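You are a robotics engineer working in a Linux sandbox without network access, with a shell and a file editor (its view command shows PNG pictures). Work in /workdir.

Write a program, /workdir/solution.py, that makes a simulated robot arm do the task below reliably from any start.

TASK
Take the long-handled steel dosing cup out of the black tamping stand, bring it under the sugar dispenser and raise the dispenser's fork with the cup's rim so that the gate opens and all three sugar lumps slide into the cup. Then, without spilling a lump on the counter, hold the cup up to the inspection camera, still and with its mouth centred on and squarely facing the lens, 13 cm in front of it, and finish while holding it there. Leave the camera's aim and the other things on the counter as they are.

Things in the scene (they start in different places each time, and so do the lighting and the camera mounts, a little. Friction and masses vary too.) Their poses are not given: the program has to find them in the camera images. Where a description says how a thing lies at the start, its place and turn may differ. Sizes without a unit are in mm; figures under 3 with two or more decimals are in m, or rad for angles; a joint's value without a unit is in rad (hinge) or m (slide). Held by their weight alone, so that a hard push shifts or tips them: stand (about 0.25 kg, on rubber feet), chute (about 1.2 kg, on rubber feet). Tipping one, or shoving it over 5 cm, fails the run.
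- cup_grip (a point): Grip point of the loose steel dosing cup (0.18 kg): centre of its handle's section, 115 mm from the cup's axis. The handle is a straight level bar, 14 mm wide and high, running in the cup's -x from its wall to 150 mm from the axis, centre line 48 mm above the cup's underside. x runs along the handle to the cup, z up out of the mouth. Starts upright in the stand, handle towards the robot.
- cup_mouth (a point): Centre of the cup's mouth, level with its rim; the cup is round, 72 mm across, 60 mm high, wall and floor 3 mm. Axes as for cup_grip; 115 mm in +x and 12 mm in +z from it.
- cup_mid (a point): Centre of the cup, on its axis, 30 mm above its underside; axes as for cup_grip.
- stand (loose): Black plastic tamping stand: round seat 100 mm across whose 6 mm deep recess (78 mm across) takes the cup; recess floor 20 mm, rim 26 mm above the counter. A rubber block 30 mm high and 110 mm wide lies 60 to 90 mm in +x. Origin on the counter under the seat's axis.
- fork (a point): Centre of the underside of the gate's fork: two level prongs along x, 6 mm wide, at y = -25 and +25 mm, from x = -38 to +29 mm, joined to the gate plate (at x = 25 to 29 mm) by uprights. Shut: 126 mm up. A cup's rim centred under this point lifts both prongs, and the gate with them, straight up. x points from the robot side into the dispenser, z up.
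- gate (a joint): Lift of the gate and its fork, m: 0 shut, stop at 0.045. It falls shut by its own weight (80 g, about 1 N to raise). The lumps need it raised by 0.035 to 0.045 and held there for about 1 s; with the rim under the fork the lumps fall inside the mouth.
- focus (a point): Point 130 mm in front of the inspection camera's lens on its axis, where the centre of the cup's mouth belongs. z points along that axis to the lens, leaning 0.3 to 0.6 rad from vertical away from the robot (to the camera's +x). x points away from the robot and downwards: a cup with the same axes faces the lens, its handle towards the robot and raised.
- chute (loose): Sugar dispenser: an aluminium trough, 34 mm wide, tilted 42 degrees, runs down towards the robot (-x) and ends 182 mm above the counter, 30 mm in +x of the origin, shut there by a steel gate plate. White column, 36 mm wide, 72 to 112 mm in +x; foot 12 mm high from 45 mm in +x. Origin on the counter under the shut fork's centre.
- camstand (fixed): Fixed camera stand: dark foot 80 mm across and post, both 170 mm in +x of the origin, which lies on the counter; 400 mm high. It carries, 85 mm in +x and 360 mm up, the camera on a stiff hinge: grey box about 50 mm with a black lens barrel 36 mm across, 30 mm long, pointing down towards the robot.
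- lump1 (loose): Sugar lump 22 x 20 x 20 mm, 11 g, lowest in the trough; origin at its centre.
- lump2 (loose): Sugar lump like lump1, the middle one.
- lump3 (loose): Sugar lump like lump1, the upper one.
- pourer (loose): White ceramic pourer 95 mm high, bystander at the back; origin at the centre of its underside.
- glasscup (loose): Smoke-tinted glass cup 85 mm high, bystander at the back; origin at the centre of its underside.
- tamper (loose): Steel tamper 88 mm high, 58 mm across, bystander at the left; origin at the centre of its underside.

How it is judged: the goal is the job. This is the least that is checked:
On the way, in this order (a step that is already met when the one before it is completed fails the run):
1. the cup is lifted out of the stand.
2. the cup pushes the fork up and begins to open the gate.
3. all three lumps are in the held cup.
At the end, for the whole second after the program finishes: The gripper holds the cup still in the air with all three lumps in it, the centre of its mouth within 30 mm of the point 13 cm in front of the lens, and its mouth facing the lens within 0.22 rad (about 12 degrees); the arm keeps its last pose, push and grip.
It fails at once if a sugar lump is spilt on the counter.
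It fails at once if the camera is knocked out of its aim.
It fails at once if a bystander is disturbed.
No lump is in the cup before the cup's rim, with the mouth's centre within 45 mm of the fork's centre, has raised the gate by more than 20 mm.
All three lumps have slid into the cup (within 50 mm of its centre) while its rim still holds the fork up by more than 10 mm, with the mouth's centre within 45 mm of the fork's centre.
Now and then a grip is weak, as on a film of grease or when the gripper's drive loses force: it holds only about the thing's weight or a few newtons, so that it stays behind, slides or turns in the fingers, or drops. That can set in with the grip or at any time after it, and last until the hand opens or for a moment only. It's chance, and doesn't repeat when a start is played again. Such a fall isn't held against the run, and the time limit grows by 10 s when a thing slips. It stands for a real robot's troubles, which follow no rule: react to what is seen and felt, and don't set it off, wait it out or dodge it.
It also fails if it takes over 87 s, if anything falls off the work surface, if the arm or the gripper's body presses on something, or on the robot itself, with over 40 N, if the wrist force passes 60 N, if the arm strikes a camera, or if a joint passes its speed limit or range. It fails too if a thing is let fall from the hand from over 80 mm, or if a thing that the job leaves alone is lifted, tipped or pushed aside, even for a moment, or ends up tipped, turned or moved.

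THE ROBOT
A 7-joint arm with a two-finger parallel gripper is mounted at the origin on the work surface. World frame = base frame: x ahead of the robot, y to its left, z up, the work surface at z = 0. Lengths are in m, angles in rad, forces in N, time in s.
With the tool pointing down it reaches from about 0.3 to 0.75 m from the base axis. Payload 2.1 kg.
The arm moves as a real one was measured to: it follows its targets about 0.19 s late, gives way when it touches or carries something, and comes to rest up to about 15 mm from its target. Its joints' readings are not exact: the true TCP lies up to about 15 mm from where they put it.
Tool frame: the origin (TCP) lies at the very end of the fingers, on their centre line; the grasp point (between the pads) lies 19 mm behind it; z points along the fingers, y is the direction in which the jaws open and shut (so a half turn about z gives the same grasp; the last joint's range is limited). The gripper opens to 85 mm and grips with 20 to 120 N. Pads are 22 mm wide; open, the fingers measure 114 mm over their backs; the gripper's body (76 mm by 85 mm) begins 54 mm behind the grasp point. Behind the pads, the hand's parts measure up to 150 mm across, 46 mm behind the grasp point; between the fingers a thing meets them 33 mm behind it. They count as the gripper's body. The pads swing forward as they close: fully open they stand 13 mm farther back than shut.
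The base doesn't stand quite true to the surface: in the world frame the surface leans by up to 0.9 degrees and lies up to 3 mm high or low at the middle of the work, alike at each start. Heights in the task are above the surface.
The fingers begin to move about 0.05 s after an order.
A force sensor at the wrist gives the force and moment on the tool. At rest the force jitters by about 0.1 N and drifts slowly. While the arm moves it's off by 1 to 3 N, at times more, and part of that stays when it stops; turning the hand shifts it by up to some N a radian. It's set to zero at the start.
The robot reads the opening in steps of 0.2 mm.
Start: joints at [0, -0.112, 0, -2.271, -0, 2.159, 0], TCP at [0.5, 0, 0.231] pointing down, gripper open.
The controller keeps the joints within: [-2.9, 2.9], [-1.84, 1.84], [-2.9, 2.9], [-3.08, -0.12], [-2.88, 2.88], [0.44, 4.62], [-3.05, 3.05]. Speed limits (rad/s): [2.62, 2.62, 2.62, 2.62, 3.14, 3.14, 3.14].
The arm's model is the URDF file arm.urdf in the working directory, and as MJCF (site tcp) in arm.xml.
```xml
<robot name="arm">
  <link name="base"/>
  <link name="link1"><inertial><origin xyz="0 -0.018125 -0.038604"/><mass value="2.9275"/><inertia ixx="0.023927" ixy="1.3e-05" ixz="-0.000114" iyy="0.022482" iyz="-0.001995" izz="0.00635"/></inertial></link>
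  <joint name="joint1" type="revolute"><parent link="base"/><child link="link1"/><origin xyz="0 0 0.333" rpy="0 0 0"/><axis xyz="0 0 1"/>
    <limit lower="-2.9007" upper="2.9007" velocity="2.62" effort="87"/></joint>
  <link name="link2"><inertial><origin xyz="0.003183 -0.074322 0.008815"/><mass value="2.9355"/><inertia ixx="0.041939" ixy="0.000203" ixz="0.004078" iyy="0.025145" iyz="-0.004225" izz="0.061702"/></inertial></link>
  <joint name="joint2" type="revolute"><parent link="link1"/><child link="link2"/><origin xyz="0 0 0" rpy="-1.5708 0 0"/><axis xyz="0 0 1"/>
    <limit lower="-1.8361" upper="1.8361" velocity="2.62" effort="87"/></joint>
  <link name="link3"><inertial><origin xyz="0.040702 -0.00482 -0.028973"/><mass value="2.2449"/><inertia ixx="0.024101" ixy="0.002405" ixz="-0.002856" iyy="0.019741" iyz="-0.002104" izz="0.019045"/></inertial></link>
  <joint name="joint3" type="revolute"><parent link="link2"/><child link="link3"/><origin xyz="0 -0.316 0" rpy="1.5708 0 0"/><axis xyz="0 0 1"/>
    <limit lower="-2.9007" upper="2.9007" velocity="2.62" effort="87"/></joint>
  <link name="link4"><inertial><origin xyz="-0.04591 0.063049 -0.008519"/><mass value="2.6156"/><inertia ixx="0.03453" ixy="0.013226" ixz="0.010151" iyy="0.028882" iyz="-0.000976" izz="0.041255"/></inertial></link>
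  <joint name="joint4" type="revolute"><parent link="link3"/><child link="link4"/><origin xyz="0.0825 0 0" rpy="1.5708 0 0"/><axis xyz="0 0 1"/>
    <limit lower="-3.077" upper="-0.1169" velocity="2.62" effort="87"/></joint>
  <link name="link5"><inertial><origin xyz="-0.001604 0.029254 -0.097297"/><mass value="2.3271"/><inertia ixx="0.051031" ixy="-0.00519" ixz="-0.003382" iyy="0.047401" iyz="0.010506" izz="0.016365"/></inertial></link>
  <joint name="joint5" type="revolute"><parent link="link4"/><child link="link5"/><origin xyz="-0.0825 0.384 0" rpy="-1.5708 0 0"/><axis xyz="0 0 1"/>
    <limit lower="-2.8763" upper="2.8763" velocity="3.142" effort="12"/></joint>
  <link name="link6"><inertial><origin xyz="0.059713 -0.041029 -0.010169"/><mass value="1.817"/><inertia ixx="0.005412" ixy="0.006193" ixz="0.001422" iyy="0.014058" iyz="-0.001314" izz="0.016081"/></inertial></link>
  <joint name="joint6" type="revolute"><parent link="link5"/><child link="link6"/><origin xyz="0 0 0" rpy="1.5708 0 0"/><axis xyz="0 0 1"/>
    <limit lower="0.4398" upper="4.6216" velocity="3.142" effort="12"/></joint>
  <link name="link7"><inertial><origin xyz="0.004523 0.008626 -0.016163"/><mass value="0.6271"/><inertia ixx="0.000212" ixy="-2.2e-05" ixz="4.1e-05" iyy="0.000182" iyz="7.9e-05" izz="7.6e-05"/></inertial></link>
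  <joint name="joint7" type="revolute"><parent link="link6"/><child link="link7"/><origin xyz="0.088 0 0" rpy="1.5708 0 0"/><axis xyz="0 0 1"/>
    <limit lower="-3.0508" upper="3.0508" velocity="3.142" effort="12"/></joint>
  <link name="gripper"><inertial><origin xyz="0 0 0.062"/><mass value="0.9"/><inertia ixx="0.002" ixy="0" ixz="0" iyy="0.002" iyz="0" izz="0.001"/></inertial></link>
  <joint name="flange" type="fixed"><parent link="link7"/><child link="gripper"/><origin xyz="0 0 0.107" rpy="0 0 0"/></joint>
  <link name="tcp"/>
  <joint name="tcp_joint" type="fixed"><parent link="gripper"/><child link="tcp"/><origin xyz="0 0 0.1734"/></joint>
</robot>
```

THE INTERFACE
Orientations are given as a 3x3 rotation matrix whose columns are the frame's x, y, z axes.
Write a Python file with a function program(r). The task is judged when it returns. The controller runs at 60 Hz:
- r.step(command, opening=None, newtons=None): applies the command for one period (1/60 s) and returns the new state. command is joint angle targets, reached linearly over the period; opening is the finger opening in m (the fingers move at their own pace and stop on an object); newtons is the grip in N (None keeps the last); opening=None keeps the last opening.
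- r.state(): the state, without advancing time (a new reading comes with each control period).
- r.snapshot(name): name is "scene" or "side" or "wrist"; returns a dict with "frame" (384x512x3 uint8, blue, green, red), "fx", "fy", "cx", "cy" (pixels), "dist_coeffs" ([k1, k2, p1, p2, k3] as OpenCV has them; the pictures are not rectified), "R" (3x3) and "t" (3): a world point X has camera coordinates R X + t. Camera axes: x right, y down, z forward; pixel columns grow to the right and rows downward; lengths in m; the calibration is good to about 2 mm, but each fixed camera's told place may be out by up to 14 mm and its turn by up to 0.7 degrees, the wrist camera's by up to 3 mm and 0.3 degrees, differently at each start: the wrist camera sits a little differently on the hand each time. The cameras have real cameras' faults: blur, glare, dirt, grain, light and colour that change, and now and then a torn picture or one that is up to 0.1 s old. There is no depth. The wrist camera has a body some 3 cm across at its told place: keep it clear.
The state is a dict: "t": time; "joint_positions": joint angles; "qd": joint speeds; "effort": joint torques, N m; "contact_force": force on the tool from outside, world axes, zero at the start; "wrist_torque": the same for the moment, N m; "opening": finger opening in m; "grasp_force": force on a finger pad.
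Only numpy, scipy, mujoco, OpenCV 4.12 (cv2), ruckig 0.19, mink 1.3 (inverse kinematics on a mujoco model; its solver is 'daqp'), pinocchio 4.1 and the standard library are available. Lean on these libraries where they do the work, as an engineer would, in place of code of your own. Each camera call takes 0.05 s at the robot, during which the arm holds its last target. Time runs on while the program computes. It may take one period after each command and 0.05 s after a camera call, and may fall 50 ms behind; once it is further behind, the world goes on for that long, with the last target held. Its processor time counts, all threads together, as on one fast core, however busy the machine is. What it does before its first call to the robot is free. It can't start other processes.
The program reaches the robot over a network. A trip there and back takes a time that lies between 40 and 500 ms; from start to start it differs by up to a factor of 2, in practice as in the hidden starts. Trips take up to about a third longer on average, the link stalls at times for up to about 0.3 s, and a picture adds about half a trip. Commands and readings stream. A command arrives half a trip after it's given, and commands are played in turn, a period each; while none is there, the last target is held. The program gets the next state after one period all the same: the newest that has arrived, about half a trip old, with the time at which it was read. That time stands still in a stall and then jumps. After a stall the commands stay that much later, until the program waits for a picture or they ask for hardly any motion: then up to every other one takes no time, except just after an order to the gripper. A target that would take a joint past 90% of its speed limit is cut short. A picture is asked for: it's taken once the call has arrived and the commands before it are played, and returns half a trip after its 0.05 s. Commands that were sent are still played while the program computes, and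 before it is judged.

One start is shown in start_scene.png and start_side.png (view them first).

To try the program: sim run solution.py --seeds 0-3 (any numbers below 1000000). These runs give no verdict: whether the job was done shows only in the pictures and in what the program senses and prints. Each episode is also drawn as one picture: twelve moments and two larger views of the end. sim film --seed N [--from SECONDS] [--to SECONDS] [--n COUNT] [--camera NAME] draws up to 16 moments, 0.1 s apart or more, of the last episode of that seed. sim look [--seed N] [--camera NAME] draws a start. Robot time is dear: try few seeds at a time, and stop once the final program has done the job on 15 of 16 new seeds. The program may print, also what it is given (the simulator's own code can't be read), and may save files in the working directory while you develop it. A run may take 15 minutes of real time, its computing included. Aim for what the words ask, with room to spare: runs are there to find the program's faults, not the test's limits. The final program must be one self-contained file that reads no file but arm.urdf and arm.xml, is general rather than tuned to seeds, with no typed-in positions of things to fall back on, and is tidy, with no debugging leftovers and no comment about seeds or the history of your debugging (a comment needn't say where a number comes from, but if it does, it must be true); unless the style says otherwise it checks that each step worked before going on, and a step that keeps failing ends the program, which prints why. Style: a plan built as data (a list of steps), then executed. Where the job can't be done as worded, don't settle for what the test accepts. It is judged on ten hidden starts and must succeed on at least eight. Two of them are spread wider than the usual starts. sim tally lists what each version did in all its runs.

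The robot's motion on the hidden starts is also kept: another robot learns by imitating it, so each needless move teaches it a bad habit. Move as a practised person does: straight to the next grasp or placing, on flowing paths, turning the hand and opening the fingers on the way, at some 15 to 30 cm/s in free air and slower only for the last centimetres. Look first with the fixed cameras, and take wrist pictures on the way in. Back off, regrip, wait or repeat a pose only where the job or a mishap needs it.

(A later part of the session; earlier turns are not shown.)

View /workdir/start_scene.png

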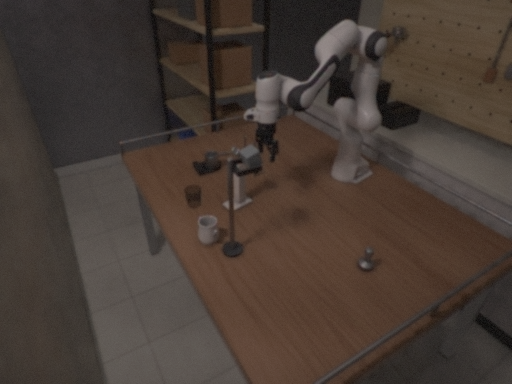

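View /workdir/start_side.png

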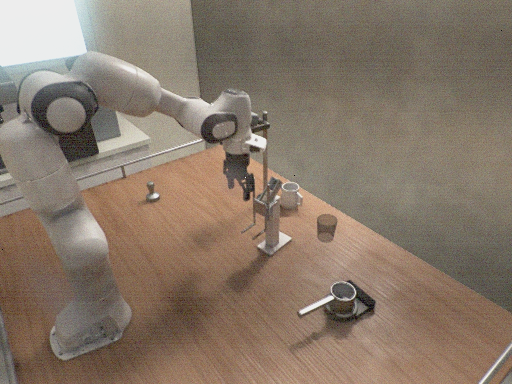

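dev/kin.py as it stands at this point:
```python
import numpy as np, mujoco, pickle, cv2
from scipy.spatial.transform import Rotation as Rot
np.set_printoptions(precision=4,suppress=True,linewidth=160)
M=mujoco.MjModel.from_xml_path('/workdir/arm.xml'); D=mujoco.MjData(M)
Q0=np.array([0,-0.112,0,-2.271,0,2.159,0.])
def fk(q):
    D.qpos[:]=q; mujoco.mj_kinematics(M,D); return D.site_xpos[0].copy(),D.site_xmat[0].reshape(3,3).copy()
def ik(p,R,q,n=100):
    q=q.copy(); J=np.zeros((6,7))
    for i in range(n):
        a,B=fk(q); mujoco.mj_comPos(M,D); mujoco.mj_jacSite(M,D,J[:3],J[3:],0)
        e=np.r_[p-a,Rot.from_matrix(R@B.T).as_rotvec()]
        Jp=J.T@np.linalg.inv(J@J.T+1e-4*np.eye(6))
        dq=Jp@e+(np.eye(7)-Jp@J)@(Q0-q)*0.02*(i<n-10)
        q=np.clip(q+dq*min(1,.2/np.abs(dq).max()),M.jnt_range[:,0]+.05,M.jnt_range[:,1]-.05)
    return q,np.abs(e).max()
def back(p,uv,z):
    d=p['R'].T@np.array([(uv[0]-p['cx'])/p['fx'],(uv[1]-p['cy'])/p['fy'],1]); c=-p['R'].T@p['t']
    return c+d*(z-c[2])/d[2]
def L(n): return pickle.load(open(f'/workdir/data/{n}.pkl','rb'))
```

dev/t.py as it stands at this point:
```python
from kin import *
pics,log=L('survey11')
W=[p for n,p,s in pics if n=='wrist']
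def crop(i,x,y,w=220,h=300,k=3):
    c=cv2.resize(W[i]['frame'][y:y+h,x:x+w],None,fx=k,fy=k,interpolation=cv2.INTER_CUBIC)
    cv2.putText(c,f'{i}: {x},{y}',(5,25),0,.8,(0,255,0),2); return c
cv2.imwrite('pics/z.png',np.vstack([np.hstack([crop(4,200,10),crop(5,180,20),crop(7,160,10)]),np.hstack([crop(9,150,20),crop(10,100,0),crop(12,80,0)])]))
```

```bash
cd /workdir; cat > dev/vision.py <<'E'
import cv2
import mujoco
import numpy as np
from scipy.spatial.transform import Rotation

cv2.setNumThreads(1)

# ---------------------------------------------------------------- shapes

MM = 1e-3
SLIDE, HINGE = mujoco.mjtJoint.mjJNT_SLIDE, mujoco.mjtJoint.mjJNT_HINGE
BOX, CYLINDER, CAPSULE = (mujoco.mjtGeom.mjGEOM_BOX, mujoco.mjtGeom.mjGEOM_CYLINDER,
                          mujoco.mjtGeom.mjGEOM_CAPSULE)
AXES = np.eye(3)
GRASP_DEPTH = 0.1544     # flange to grasp point
SOLID, BLOCKER, OUTLINE = 0, 1, 2    # geom groups: seen and opaque, only opaque, only seen


def turn(axis, angle):
    return Rotation.from_euler(axis, angle).as_matrix()


def box(x0, x1, y0, y1, z0, z1, group=SOLID):
    low, high = MM * np.array([x0, y0, z0]), MM * np.array([x1, y1, z1])
    return dict(type=BOX, pos=(low + high) / 2, size=abs(high - low) / 2, group=group)


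def pair(x0, x1, y0, y1, z0, z1, group=SOLID):
    return [box(x0, x1, s * y0, s * y1, z0, z1, group) for s in (-1, 1)]


def drum(radius, z0, z1, group=SOLID):
    return dict(type=CYLINDER, pos=[0, 0, MM * (z0 + z1) / 2], size=[MM * radius, MM * (z1 - z0) / 2, 0], group=group)


def limb(radius, start, end):
    return dict(type=CAPSULE, fromto=MM * np.r_[start, end], size=[MM * radius, 0, 0], group=BLOCKER)


def rigid(shift, rotation):
    """Six freedoms with the given standard deviations."""
    shift, rotation = np.broadcast_to(shift, 3), np.broadcast_to(rotation, 3)
    return [(SLIDE, k, shift[k]) for k in range(3)] + [(HINGE, k, rotation[k]) for k in range(3)]


CUP = [drum(36, -60, 0), drum(33, 0, 0.2, OUTLINE), box(-150, -36, -7, 7, -19, -5)]    # about the mouth's centre
ON_COUNTER = [(SLIDE, 0, 0.05), (SLIDE, 1, 0.05), (HINGE, 2, 0.3)]

# name, parent, place in the parent (mm), freedoms (kind, axis, standard deviation), parts (mm).
# Sizes that the task doesn't give were measured in close wrist pictures.
BODIES = [
    ("counter", "world", (500, 0, 0), [(SLIDE, 2, 0.002), (HINGE, 0, 0.008), (HINGE, 1, 0.008)], []),
    ("stand", "counter", (0, 0, 0), ON_COUNTER,
     [drum(50, 1, 26), box(60, 90, -55, 55, 1, 30), box(15, 60, -52, 52, 1, 14)]),
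    ("cup", "stand", (0, 0, 80), rigid((0.0015, 0.0015, 0.0003), (0.002, 0.002, 0.3)), CUP),
    ("column", "counter", (0, 0, 0), ON_COUNTER, []),
    ("chute", "column", (-100, 0, 0), [],
     [box(45, 165, -35, 35, 3, 12), box(72, 112, -18, 18, 12, 213)] + pair(31.5, 35.5, 27, 35, 165, 304)),
    ("trough", "chute", (30, 0, 182), [], [box(0, 124, -17, 17, -4, 24)]),
    ("gate", "chute", (0, 0, 126), [(SLIDE, 2, 1e-5)],
     [box(25, 29, -28, 28, 55, 104)] + pair(-38, 29, 22, 28, 0, 5) + pair(25, 29, 22, 28, 5, 55)),
    ("post", "counter", (0, 0, 0), ON_COUNTER, [drum(40, 0, 10), drum(9, 10, 400)]),
    ("bracket", "post", (-85, 0, 360), [], [box(61, 77, -32, 32, -10, 10)] + pair(-13, 77, 32, 40, -10, 10)),
    ("head", "bracket", (0, 0, 0), [(HINGE, 1, 0.12)], [box(-24, 24, -28, 28, 0, 55), drum(18, -30, 0)]),
    ("held", "gripper", (0, 0, 0), rigid(1e-4, 1e-3), CUP),
    ("side", "world", (0, 0, 0), rigid(0.007, 0.006), []),
    ("scene", "world", (0, 0, 0), rigid(0.007, 0.006), []),
    ("wrist", "gripper", (0, 0, 0), rigid(0.0015, 0.003), []),
]
ARM_HULL = {
    "world": [limb(95, (-20, 0, 0), (0, 0, 60)), limb(70, (0, 0, 60), (0, 0, 333))],
    "link2": [limb(68, (0, 0, -65), (0, 0, 65)), limb(66, (0, 0, 0), (0, -270, 0))],
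    "link4": [limb(62, (0, 0, -55), (0, 0, 55)), limb(62, (0, 0, 0), (-82, 110, 0))],
    "link5": [limb(60, (0, 0, -270), (0, 15, -180)), limb(48, (0, 30, -180), (0, 80, 0))],
    "link6": [limb(54, (0, 0, -10), (0, 0, 60)), limb(50, (88, 38, 0), (88, -60, 0))],
    "link7": [limb(32, (0, 0, 80), (42, 42, 80))],
    "gripper": [drum(42, 0, 95, BLOCKER), limb(22, (-74, -12, 25), (-30, 0, 10))],
}
HEAD_TILT = 0.45
THINGS = {"stand": ("stand", "cup"), "column": ("chute", "trough", "gate"), "post": ("post", "bracket", "head")}
JOINT_OFFSET = 0.005
JOINT_PLAY = np.array([0.002, 0.002, 0.002, 0.002, 0.006, 0.006, 0.012])
EDGE_STEP = 0.006


def edge_samples(kind, size):
    """Points and tangents along a part's edges. A drum's two flanks are marked: they depend on the viewer."""
    def along(half):
        count = round(2 * half / EDGE_STEP)
        return half * ((2 * np.arange(count) + 1) / max(count, 1) - 1)

    rows = []
    if kind == BOX:
        for a, b, c in ((0, 1, 2), (1, 2, 0), (2, 0, 1)):
            rows += [np.r_[u * AXES[a] + s * size[b] * AXES[b] + t * size[c] * AXES[c], AXES[a], 0]
                     for s in (-1, 1) for t in (-1, 1) for u in along(size[a])]
    else:
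        for z in (size[1], -size[1])[:1 + (size[1] > MM)]:
            rows += [[size[0] * np.cos(a), size[0] * np.sin(a), z, -np.sin(a), np.cos(a), 0, 0]
                     for a in along(np.pi * size[0]) / size[0]]
        rows += [[0, 0, z, 0, 0, 1, s * size[0]] for s in (-1, 1) for z in along(size[1])]
    return np.array(rows)


# ---------------------------------------------------------------- pictures

class Picture:
    """A rectified picture as maps of brightness and colour, with the arm's readings at its time."""

    def __init__(self, name, shot, joints, holding):
        self.name, self.joints, self.holding = name, joints, holding
        self.focal, self.centre = np.array([shot["fx"], shot["fy"]]), np.array([shot["cx"], shot["cy"]])
        frame = shot["frame"]
        if np.any(shot["dist_coeffs"]):
            matrix = np.array([[shot["fx"], 0, shot["cx"]], [0, shot["fy"], shot["cy"]], [0, 0, 1]])
            frame = cv2.undistort(frame, matrix, np.asarray(shot["dist_coeffs"], float))
        self.frame = frame
        self.size = np.array(frame.shape[1::-1])
        light = cv2.GaussianBlur(frame.astype(np.float32), (0, 0), 0.6)
        self.log = cv2.log(light + np.float32(0.15 * light[::8, ::8].mean() + 1))
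        mixing = np.float32([[0.2, 0.5, 0.3], [-1, 0, 1]])
        maps = cv2.transform(self.log, mixing)
        grain = np.median(abs(maps[1::4, 1::4] - maps[:-1:4, 1::4]), axis=(0, 1))
        self.grain = np.hypot(grain, np.float32([0.012, 0.008]))
        self.maps = maps / self.grain
        self._direction = {}

    def directions(self, level):
        """Edge directions as (cos 2a, sin 2a) of the normal, faded where edges are faint; halved `level` times."""
        if level not in self._direction:
            maps = self.maps
            for _ in range(level):
                maps = cv2.pyrDown(maps)
            gx, gy = (cv2.Sobel(maps, cv2.CV_32F, *order, scale=1 / 8) for order in ((1, 0), (0, 1)))
            xx, yy, xy = (p[..., 0] + p[..., 1] for p in (gx * gx, gy * gy, gx * gy))
            field = cv2.GaussianBlur(cv2.merge([xx - yy, 2 * xy, xx + yy]), (0, 0), 0.7)
            self._direction[level] = field[..., :2] / (field[..., 2:] + 9)
        return self._direction[level]

    def slide(self, pixels, normals, reach):
        """Summed agreement of an outline with the picture for each shift within reach, and those shifts."""
        level = 1 if self.name == "wrist" else 0
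        field, scale = self.directions(level), 2 ** level
        n = max(1, round(reach / scale))
        padded = cv2.copyMakeBorder(field, n, n, n, n, cv2.BORDER_CONSTANT)
        windows = np.lib.stride_tricks.sliding_window_view(padded, (2 * n + 1, 2 * n + 1), axis=(0, 1))
        u, v = np.minimum(np.round(pixels / scale).astype(int), np.array(field.shape[1::-1]) - 1).T
        wanted = np.float32([normals[:, 0] ** 2 - normals[:, 1] ** 2, 2 * normals[:, 0] * normals[:, 1]]).T
        steps = scale * np.arange(-n, n + 1)
        return np.tensordot(wanted, windows[v, u], 2), np.dstack(np.meshgrid(steps, steps))

    def edges(self, pixels, normals, reach):
        """Distance along each normal to the clearest edge within reach, and how far to trust it (0 to 1)."""
        steps = np.arange(-reach - 1, reach + 1.1, 0.5)
        tangents = normals[:, ::-1] * (-1, 1)
        profile = 0
        for aside in (-1.2, 0, 1.2):
            grid = np.float32((pixels + aside * tangents)[:, None] + steps[:, None] * normals[:, None])
            profile = profile + cv2.remap(self.maps, grid, None, cv2.INTER_LINEAR, borderMode=cv2.BORDER_REPLICATE) / 3
        slope, steps = np.linalg.norm(profile[:, 2:] - profile[:, :-2], axis=2), steps[1:-1]
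        before, here, after = slope[:, :-2], slope[:, 1:-1], slope[:, 2:]
        trust = here ** 2 / (here ** 2 + 9) * (here >= before) * (here >= after)
        pick = np.arange(len(pixels)), (trust * here ** 0.25 * np.exp(-(steps[1:-1] / reach) ** 2)).argmax(axis=1)
        before, here, after = before[pick], here[pick], after[pick]
        fraction = np.clip((before - after) / (2 * (before - 2 * here + after) - 1e-6), -0.5, 0.5)
        return steps[1:-1][pick[1]] + 0.5 * fraction, trust[pick]


# ---------------------------------------------------------------- what is where

class Scene:
    """A wireframe model of the counter's things, the arm and the cameras.

    All that is unknown (places of things, errors of the cameras and of the joints' readings) is a joint of
    this model. An iterated Kalman filter fits them together to the edges in the pictures."""

    def __init__(self):
        spec = mujoco.MjSpec.from_file("arm.xml")
        spread = [JOINT_OFFSET] * 7
        spreads = {}
        for name, parent, place, freedoms, parts in BODIES:
            body = spec.body(parent).add_body(name=name, pos=MM * np.array(place), mass=1, inertia=[1, 1, 1],
                                              explicitinertial=True)
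            for kind, axis, _ in freedoms:
                body.add_joint(type=kind, axis=AXES[axis])
            for part in parts:
                body.add_geom(**part)
            spreads[name] = [freedom[2] for freedom in freedoms]
        for name, parts in ARM_HULL.items():
            for part in parts:
                spec.body(name).add_geom(**part)
        self.model = model = spec.compile()
        self.data = mujoco.MjData(model)
        self.mount("trough", model.body("trough").pos, turn("y", -np.radians(42)))
        self.mount("head", np.zeros(3), turn("y", HEAD_TILT))

        # The state: the model's joints (for the arm, offsets of the readings), then the play in the arm's joints.
        self.spread = np.r_[spread, np.zeros(model.nq - 7), JOINT_PLAY]
        for name, values in spreads.items():
            self.spread[self.freedoms(name)] = values
        self.mean, self.cov = np.zeros(model.nq + 7), np.diag(self.spread ** 2)
        self.moves = np.zeros((model.nbody, model.nq))
        for body in range(1, model.nbody):
            self.moves[body] = self.moves[model.body_parentid[body]] + (model.jnt_bodyid == body)
        self.samples = {geom: edge_samples(model.geom_type[geom], model.geom_size[geom])
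                        for geom in np.flatnonzero(model.geom_group != BLOCKER)}
        self.groups = model.geom_group.copy()
        self.show("held", False)

    def freedoms(self, name):
        return np.flatnonzero(self.model.jnt_bodyid == self.model.body(name).id)

    def mount(self, name, position, rotation):
        body = self.model.body(name)
        body.pos[:] = position
        body.sameframe[:] = 0
        mujoco.mju_mat2Quat(body.quat, np.ravel(rotation))

    def show(self, name, shown):
        geoms = self.model.geom_bodyid == self.model.body(name).id
        self.model.geom_group[geoms] = self.groups[geoms] if shown else 5

    def forget(self, which, spread=None):
        """Make the given unknowns independent of all else, with the given or their first uncertainty."""
        self.cov[which] = self.cov[:, which] = 0
        self.cov[which, which] = (self.spread[which] if spread is None else np.asarray(spread)) ** 2

    def pose_all(self, joints):
        self.data.qpos[:] = self.mean[:-7]
        self.data.qpos[:7] += joints + self.mean[-7:]
        mujoco.mj_kinematics(self.model, self.data)

    def frame(self, name):
        body = self.data.body(name)
        return body.xpos.copy(), body.xmat.reshape(3, 3).copy()

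    def mount_camera(self, name, shot, flange):
        position, rotation = -shot["R"].T @ shot["t"], shot["R"].T
        if name == "wrist":
            position, rotation = flange[1].T @ (position - flange[0]), flange[1].T @ rotation
        self.mount(name, position, rotation)

    def project(self, picture, points):
        eye, axes = self.frame(picture.name)
        local = (points - eye) @ axes
        return local[:, :2] / np.maximum(local[:, 2:], 0.01) * picture.focal + picture.centre

    def wires(self, picture, bodies):
        """Edge samples of the given bodies as they stand: points, tangents and geoms."""
        eye = self.frame(picture.name)[0]
        ids = [self.model.body(name).id for name in bodies]
        points, tangents, geoms = [], [], []
        for geom, rows in self.samples.items():
            if self.model.geom_bodyid[geom] in ids:
                centre, axes = self.data.geom_xpos[geom], self.data.geom_xmat[geom].reshape(3, 3)
                local = rows[:, :3]
                if self.model.geom_type[geom] == CYLINDER:
                    x, y, _ = (eye - centre) @ axes
                    sine = min(self.model.geom_size[geom, 0] / np.hypot(x, y), 1)
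                    local = local + (np.outer(rows[:, 6], [-y, x, 0]) * np.sqrt(1 - sine ** 2)
                                     + np.outer(abs(rows[:, 6]), [x, y, 0]) * sine) / np.hypot(x, y)
                points.append(centre + local @ axes.T)
                tangents.append(rows[:, 3:6] @ axes.T)
                geoms.append(np.full(len(rows), geom))
        return np.vstack(points), np.vstack(tangents), np.concatenate(geoms)

    def unhidden(self, picture, points):
        """Which of the points the camera can see."""
        eye = self.frame(picture.name)[0]
        u, v = self.project(picture, points).T
        seen = (u > 3) & (v > 3) & (u < picture.size[0] - 4) & (v < picture.size[1] - 4)
        if picture.name == "wrist":
            seen &= (v < 238) | ((v < 335) & (abs(u - 222) < 100) & (not picture.holding))
        rays = points[seen] - eye
        lengths = np.linalg.norm(rays, axis=1)
        hit, distance = np.zeros(len(rays), np.int32), np.zeros(len(rays))
        groups = np.array([1, picture.name != "wrist", 0, 0, 0, 0], np.uint8)
        mujoco.mj_multiRay(self.model, self.data, eye, (rays / lengths[:, None]).ravel(), groups, 1, -1,
                           hit, distance, None, len(rays), mujoco.mjMAXVAL)
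        seen[seen] = (hit < 0) | (distance > lengths - 0.001)
        return seen

    def outline(self, picture, bodies):
        """The visible edges of the given bodies: points, their geoms, pixels and normals in the picture."""
        points, tangents, geoms = self.wires(picture, bodies)
        seen = self.unhidden(picture, points)
        points, geoms, pixels = points[seen], geoms[seen], self.project(picture, points[seen])
        along = self.project(picture, points + EDGE_STEP * tangents[seen]) - pixels
        length = np.linalg.norm(along, axis=1) + 1e-9
        return points, geoms, pixels, along[:, ::-1] * (-1, 1) / length[:, None], np.minimum(length / 4, 1)

    def jacobian(self, picture, points, geoms):
        """How the points' pixels move with the state (points, 2, state)."""
        eye, axes = self.frame(picture.name)
        local = (points - eye) @ axes
        slope = np.stack([axes[:, k] - np.outer(local[:, k] / local[:, 2], axes[:, 2]) for k in (0, 1)], axis=1)
        slope *= (picture.focal / local[:, 2:])[..., None]
        hinge = (self.model.jnt_type == HINGE)[:, None]
        spin = self.data.xaxis * hinge
        drift = np.where(hinge, np.cross(self.data.xanchor, spin), self.data.xaxis)
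        motion = slope @ drift.T + np.cross(points[:, None], slope) @ spin.T
        motion *= (self.moves[self.model.geom_bodyid[geoms]] - self.moves[self.model.body(picture.name).id])[:, None]
        return np.concatenate([motion, motion[..., :7]], axis=2)
E
cat > dev/t.py <<'E'
import mujoco; print(mujoco.__version__, mujoco.mj_multiRay.__doc__)
from vision import *
s=Scene(); print(s.model.nq,[s.model.body(b).name for b in s.model.jnt_bodyid])
from kin import L
ims=[]
for i in (0,1,4,6,7,8,10,15):
  d=L(f's{i}'); row=[]
  for k in (0,1):
    p=Picture(d[k][0],d[k][1],None,False); print(i,p.name,p.grain)
    f=p.directions(0); m=np.linalg.norm(f,axis=2)
    row+=[np.uint8(m*255)[100:300,130:430], np.uint8(np.clip(128+200*(p.log[...,2]-p.log[...,0]-.5),0,255))[100:300,130:430]]
  ims.append(np.hstack(row))
cv2.imwrite('pics/z.png',np.vstack(ims))
E
python dev/t.py
```

View /workdir/pics/z.png

```text
3.10.0 mj_multiRay(m: mujoco._structs.MjModel, d: mujoco._structs.MjData, pnt: typing.Annotated[numpy.typing.NDArray[numpy.float64], "[3, 1]"], vec: typing.Annotated[numpy.typing.NDArray[numpy.float64], "[m, 1]"], geomgroup: typing.Annotated[numpy.typing.NDArray[numpy.uint8], "[6, 1]"] | None, flg_static: bool, bodyexclude: typing.SupportsInt | typing.SupportsIndex, geomid: typing.Annotated[numpy.typing.NDArray[numpy.int32], "[m, 1]", "flags.writeable"], dist: typing.Annotated[numpy.typing.NDArray[numpy.float64], "[m, 1]", "flags.writeable"], normal: typing.Annotated[numpy.typing.NDArray[numpy.float64], "[m, 1]", "flags.writeable"] | None, nray: typing.SupportsInt | typing.SupportsIndex, cutoff: typing.SupportsFloat | typing.SupportsIndex) -> None

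Intersect multiple rays emanating from a single point, compute normals if given. Similar semantics to mj_ray, but vec, normal and dist are arrays. Geoms further than cutoff are ignored.

51 ['link1', 'link2', 'link3', 'link4', 'link5', 'link6', 'link7', 'held', 'held', 'held', 'held', 'held', 'held', 'wrist', 'wrist', 'wrist', 'wrist', 'wrist', 'wrist', 'counter', 'counter', 'counter', 'stand', 'stand', 'stand', 'cup', 'cup', 'cup', 'cup', 'cup', 'cup', 'column', 'column', 'column', 'gate', 'post', 'post', 'post', 'head', 'side', 'side', 'side', 'side', 'side', 'side', 'scene', 'scene', 'scene', 'scene', 'scene', 'scene']
0 scene [0.0157 0.0096]
0 side [0.0131 0.0084]
1 scene [0.0169 0.0092]
1 side [0.0129 0.0084]
4 scene [0.0198 0.0101]
4 side [0.0213 0.02  ]
6 scene [0.0156 0.0094]
6 side [0.0136 0.0088]
7 scene [0.029  0.0129]
7 side [0.0132 0.0087]
8 scene [0.0155 0.009 ]
8 side [0.0132 0.0086]
10 scene [0.0179 0.0096]
10 side [0.013  0.0084]
15 scene [0.023  0.0113]
15 side [0.0131 0.0084]
```

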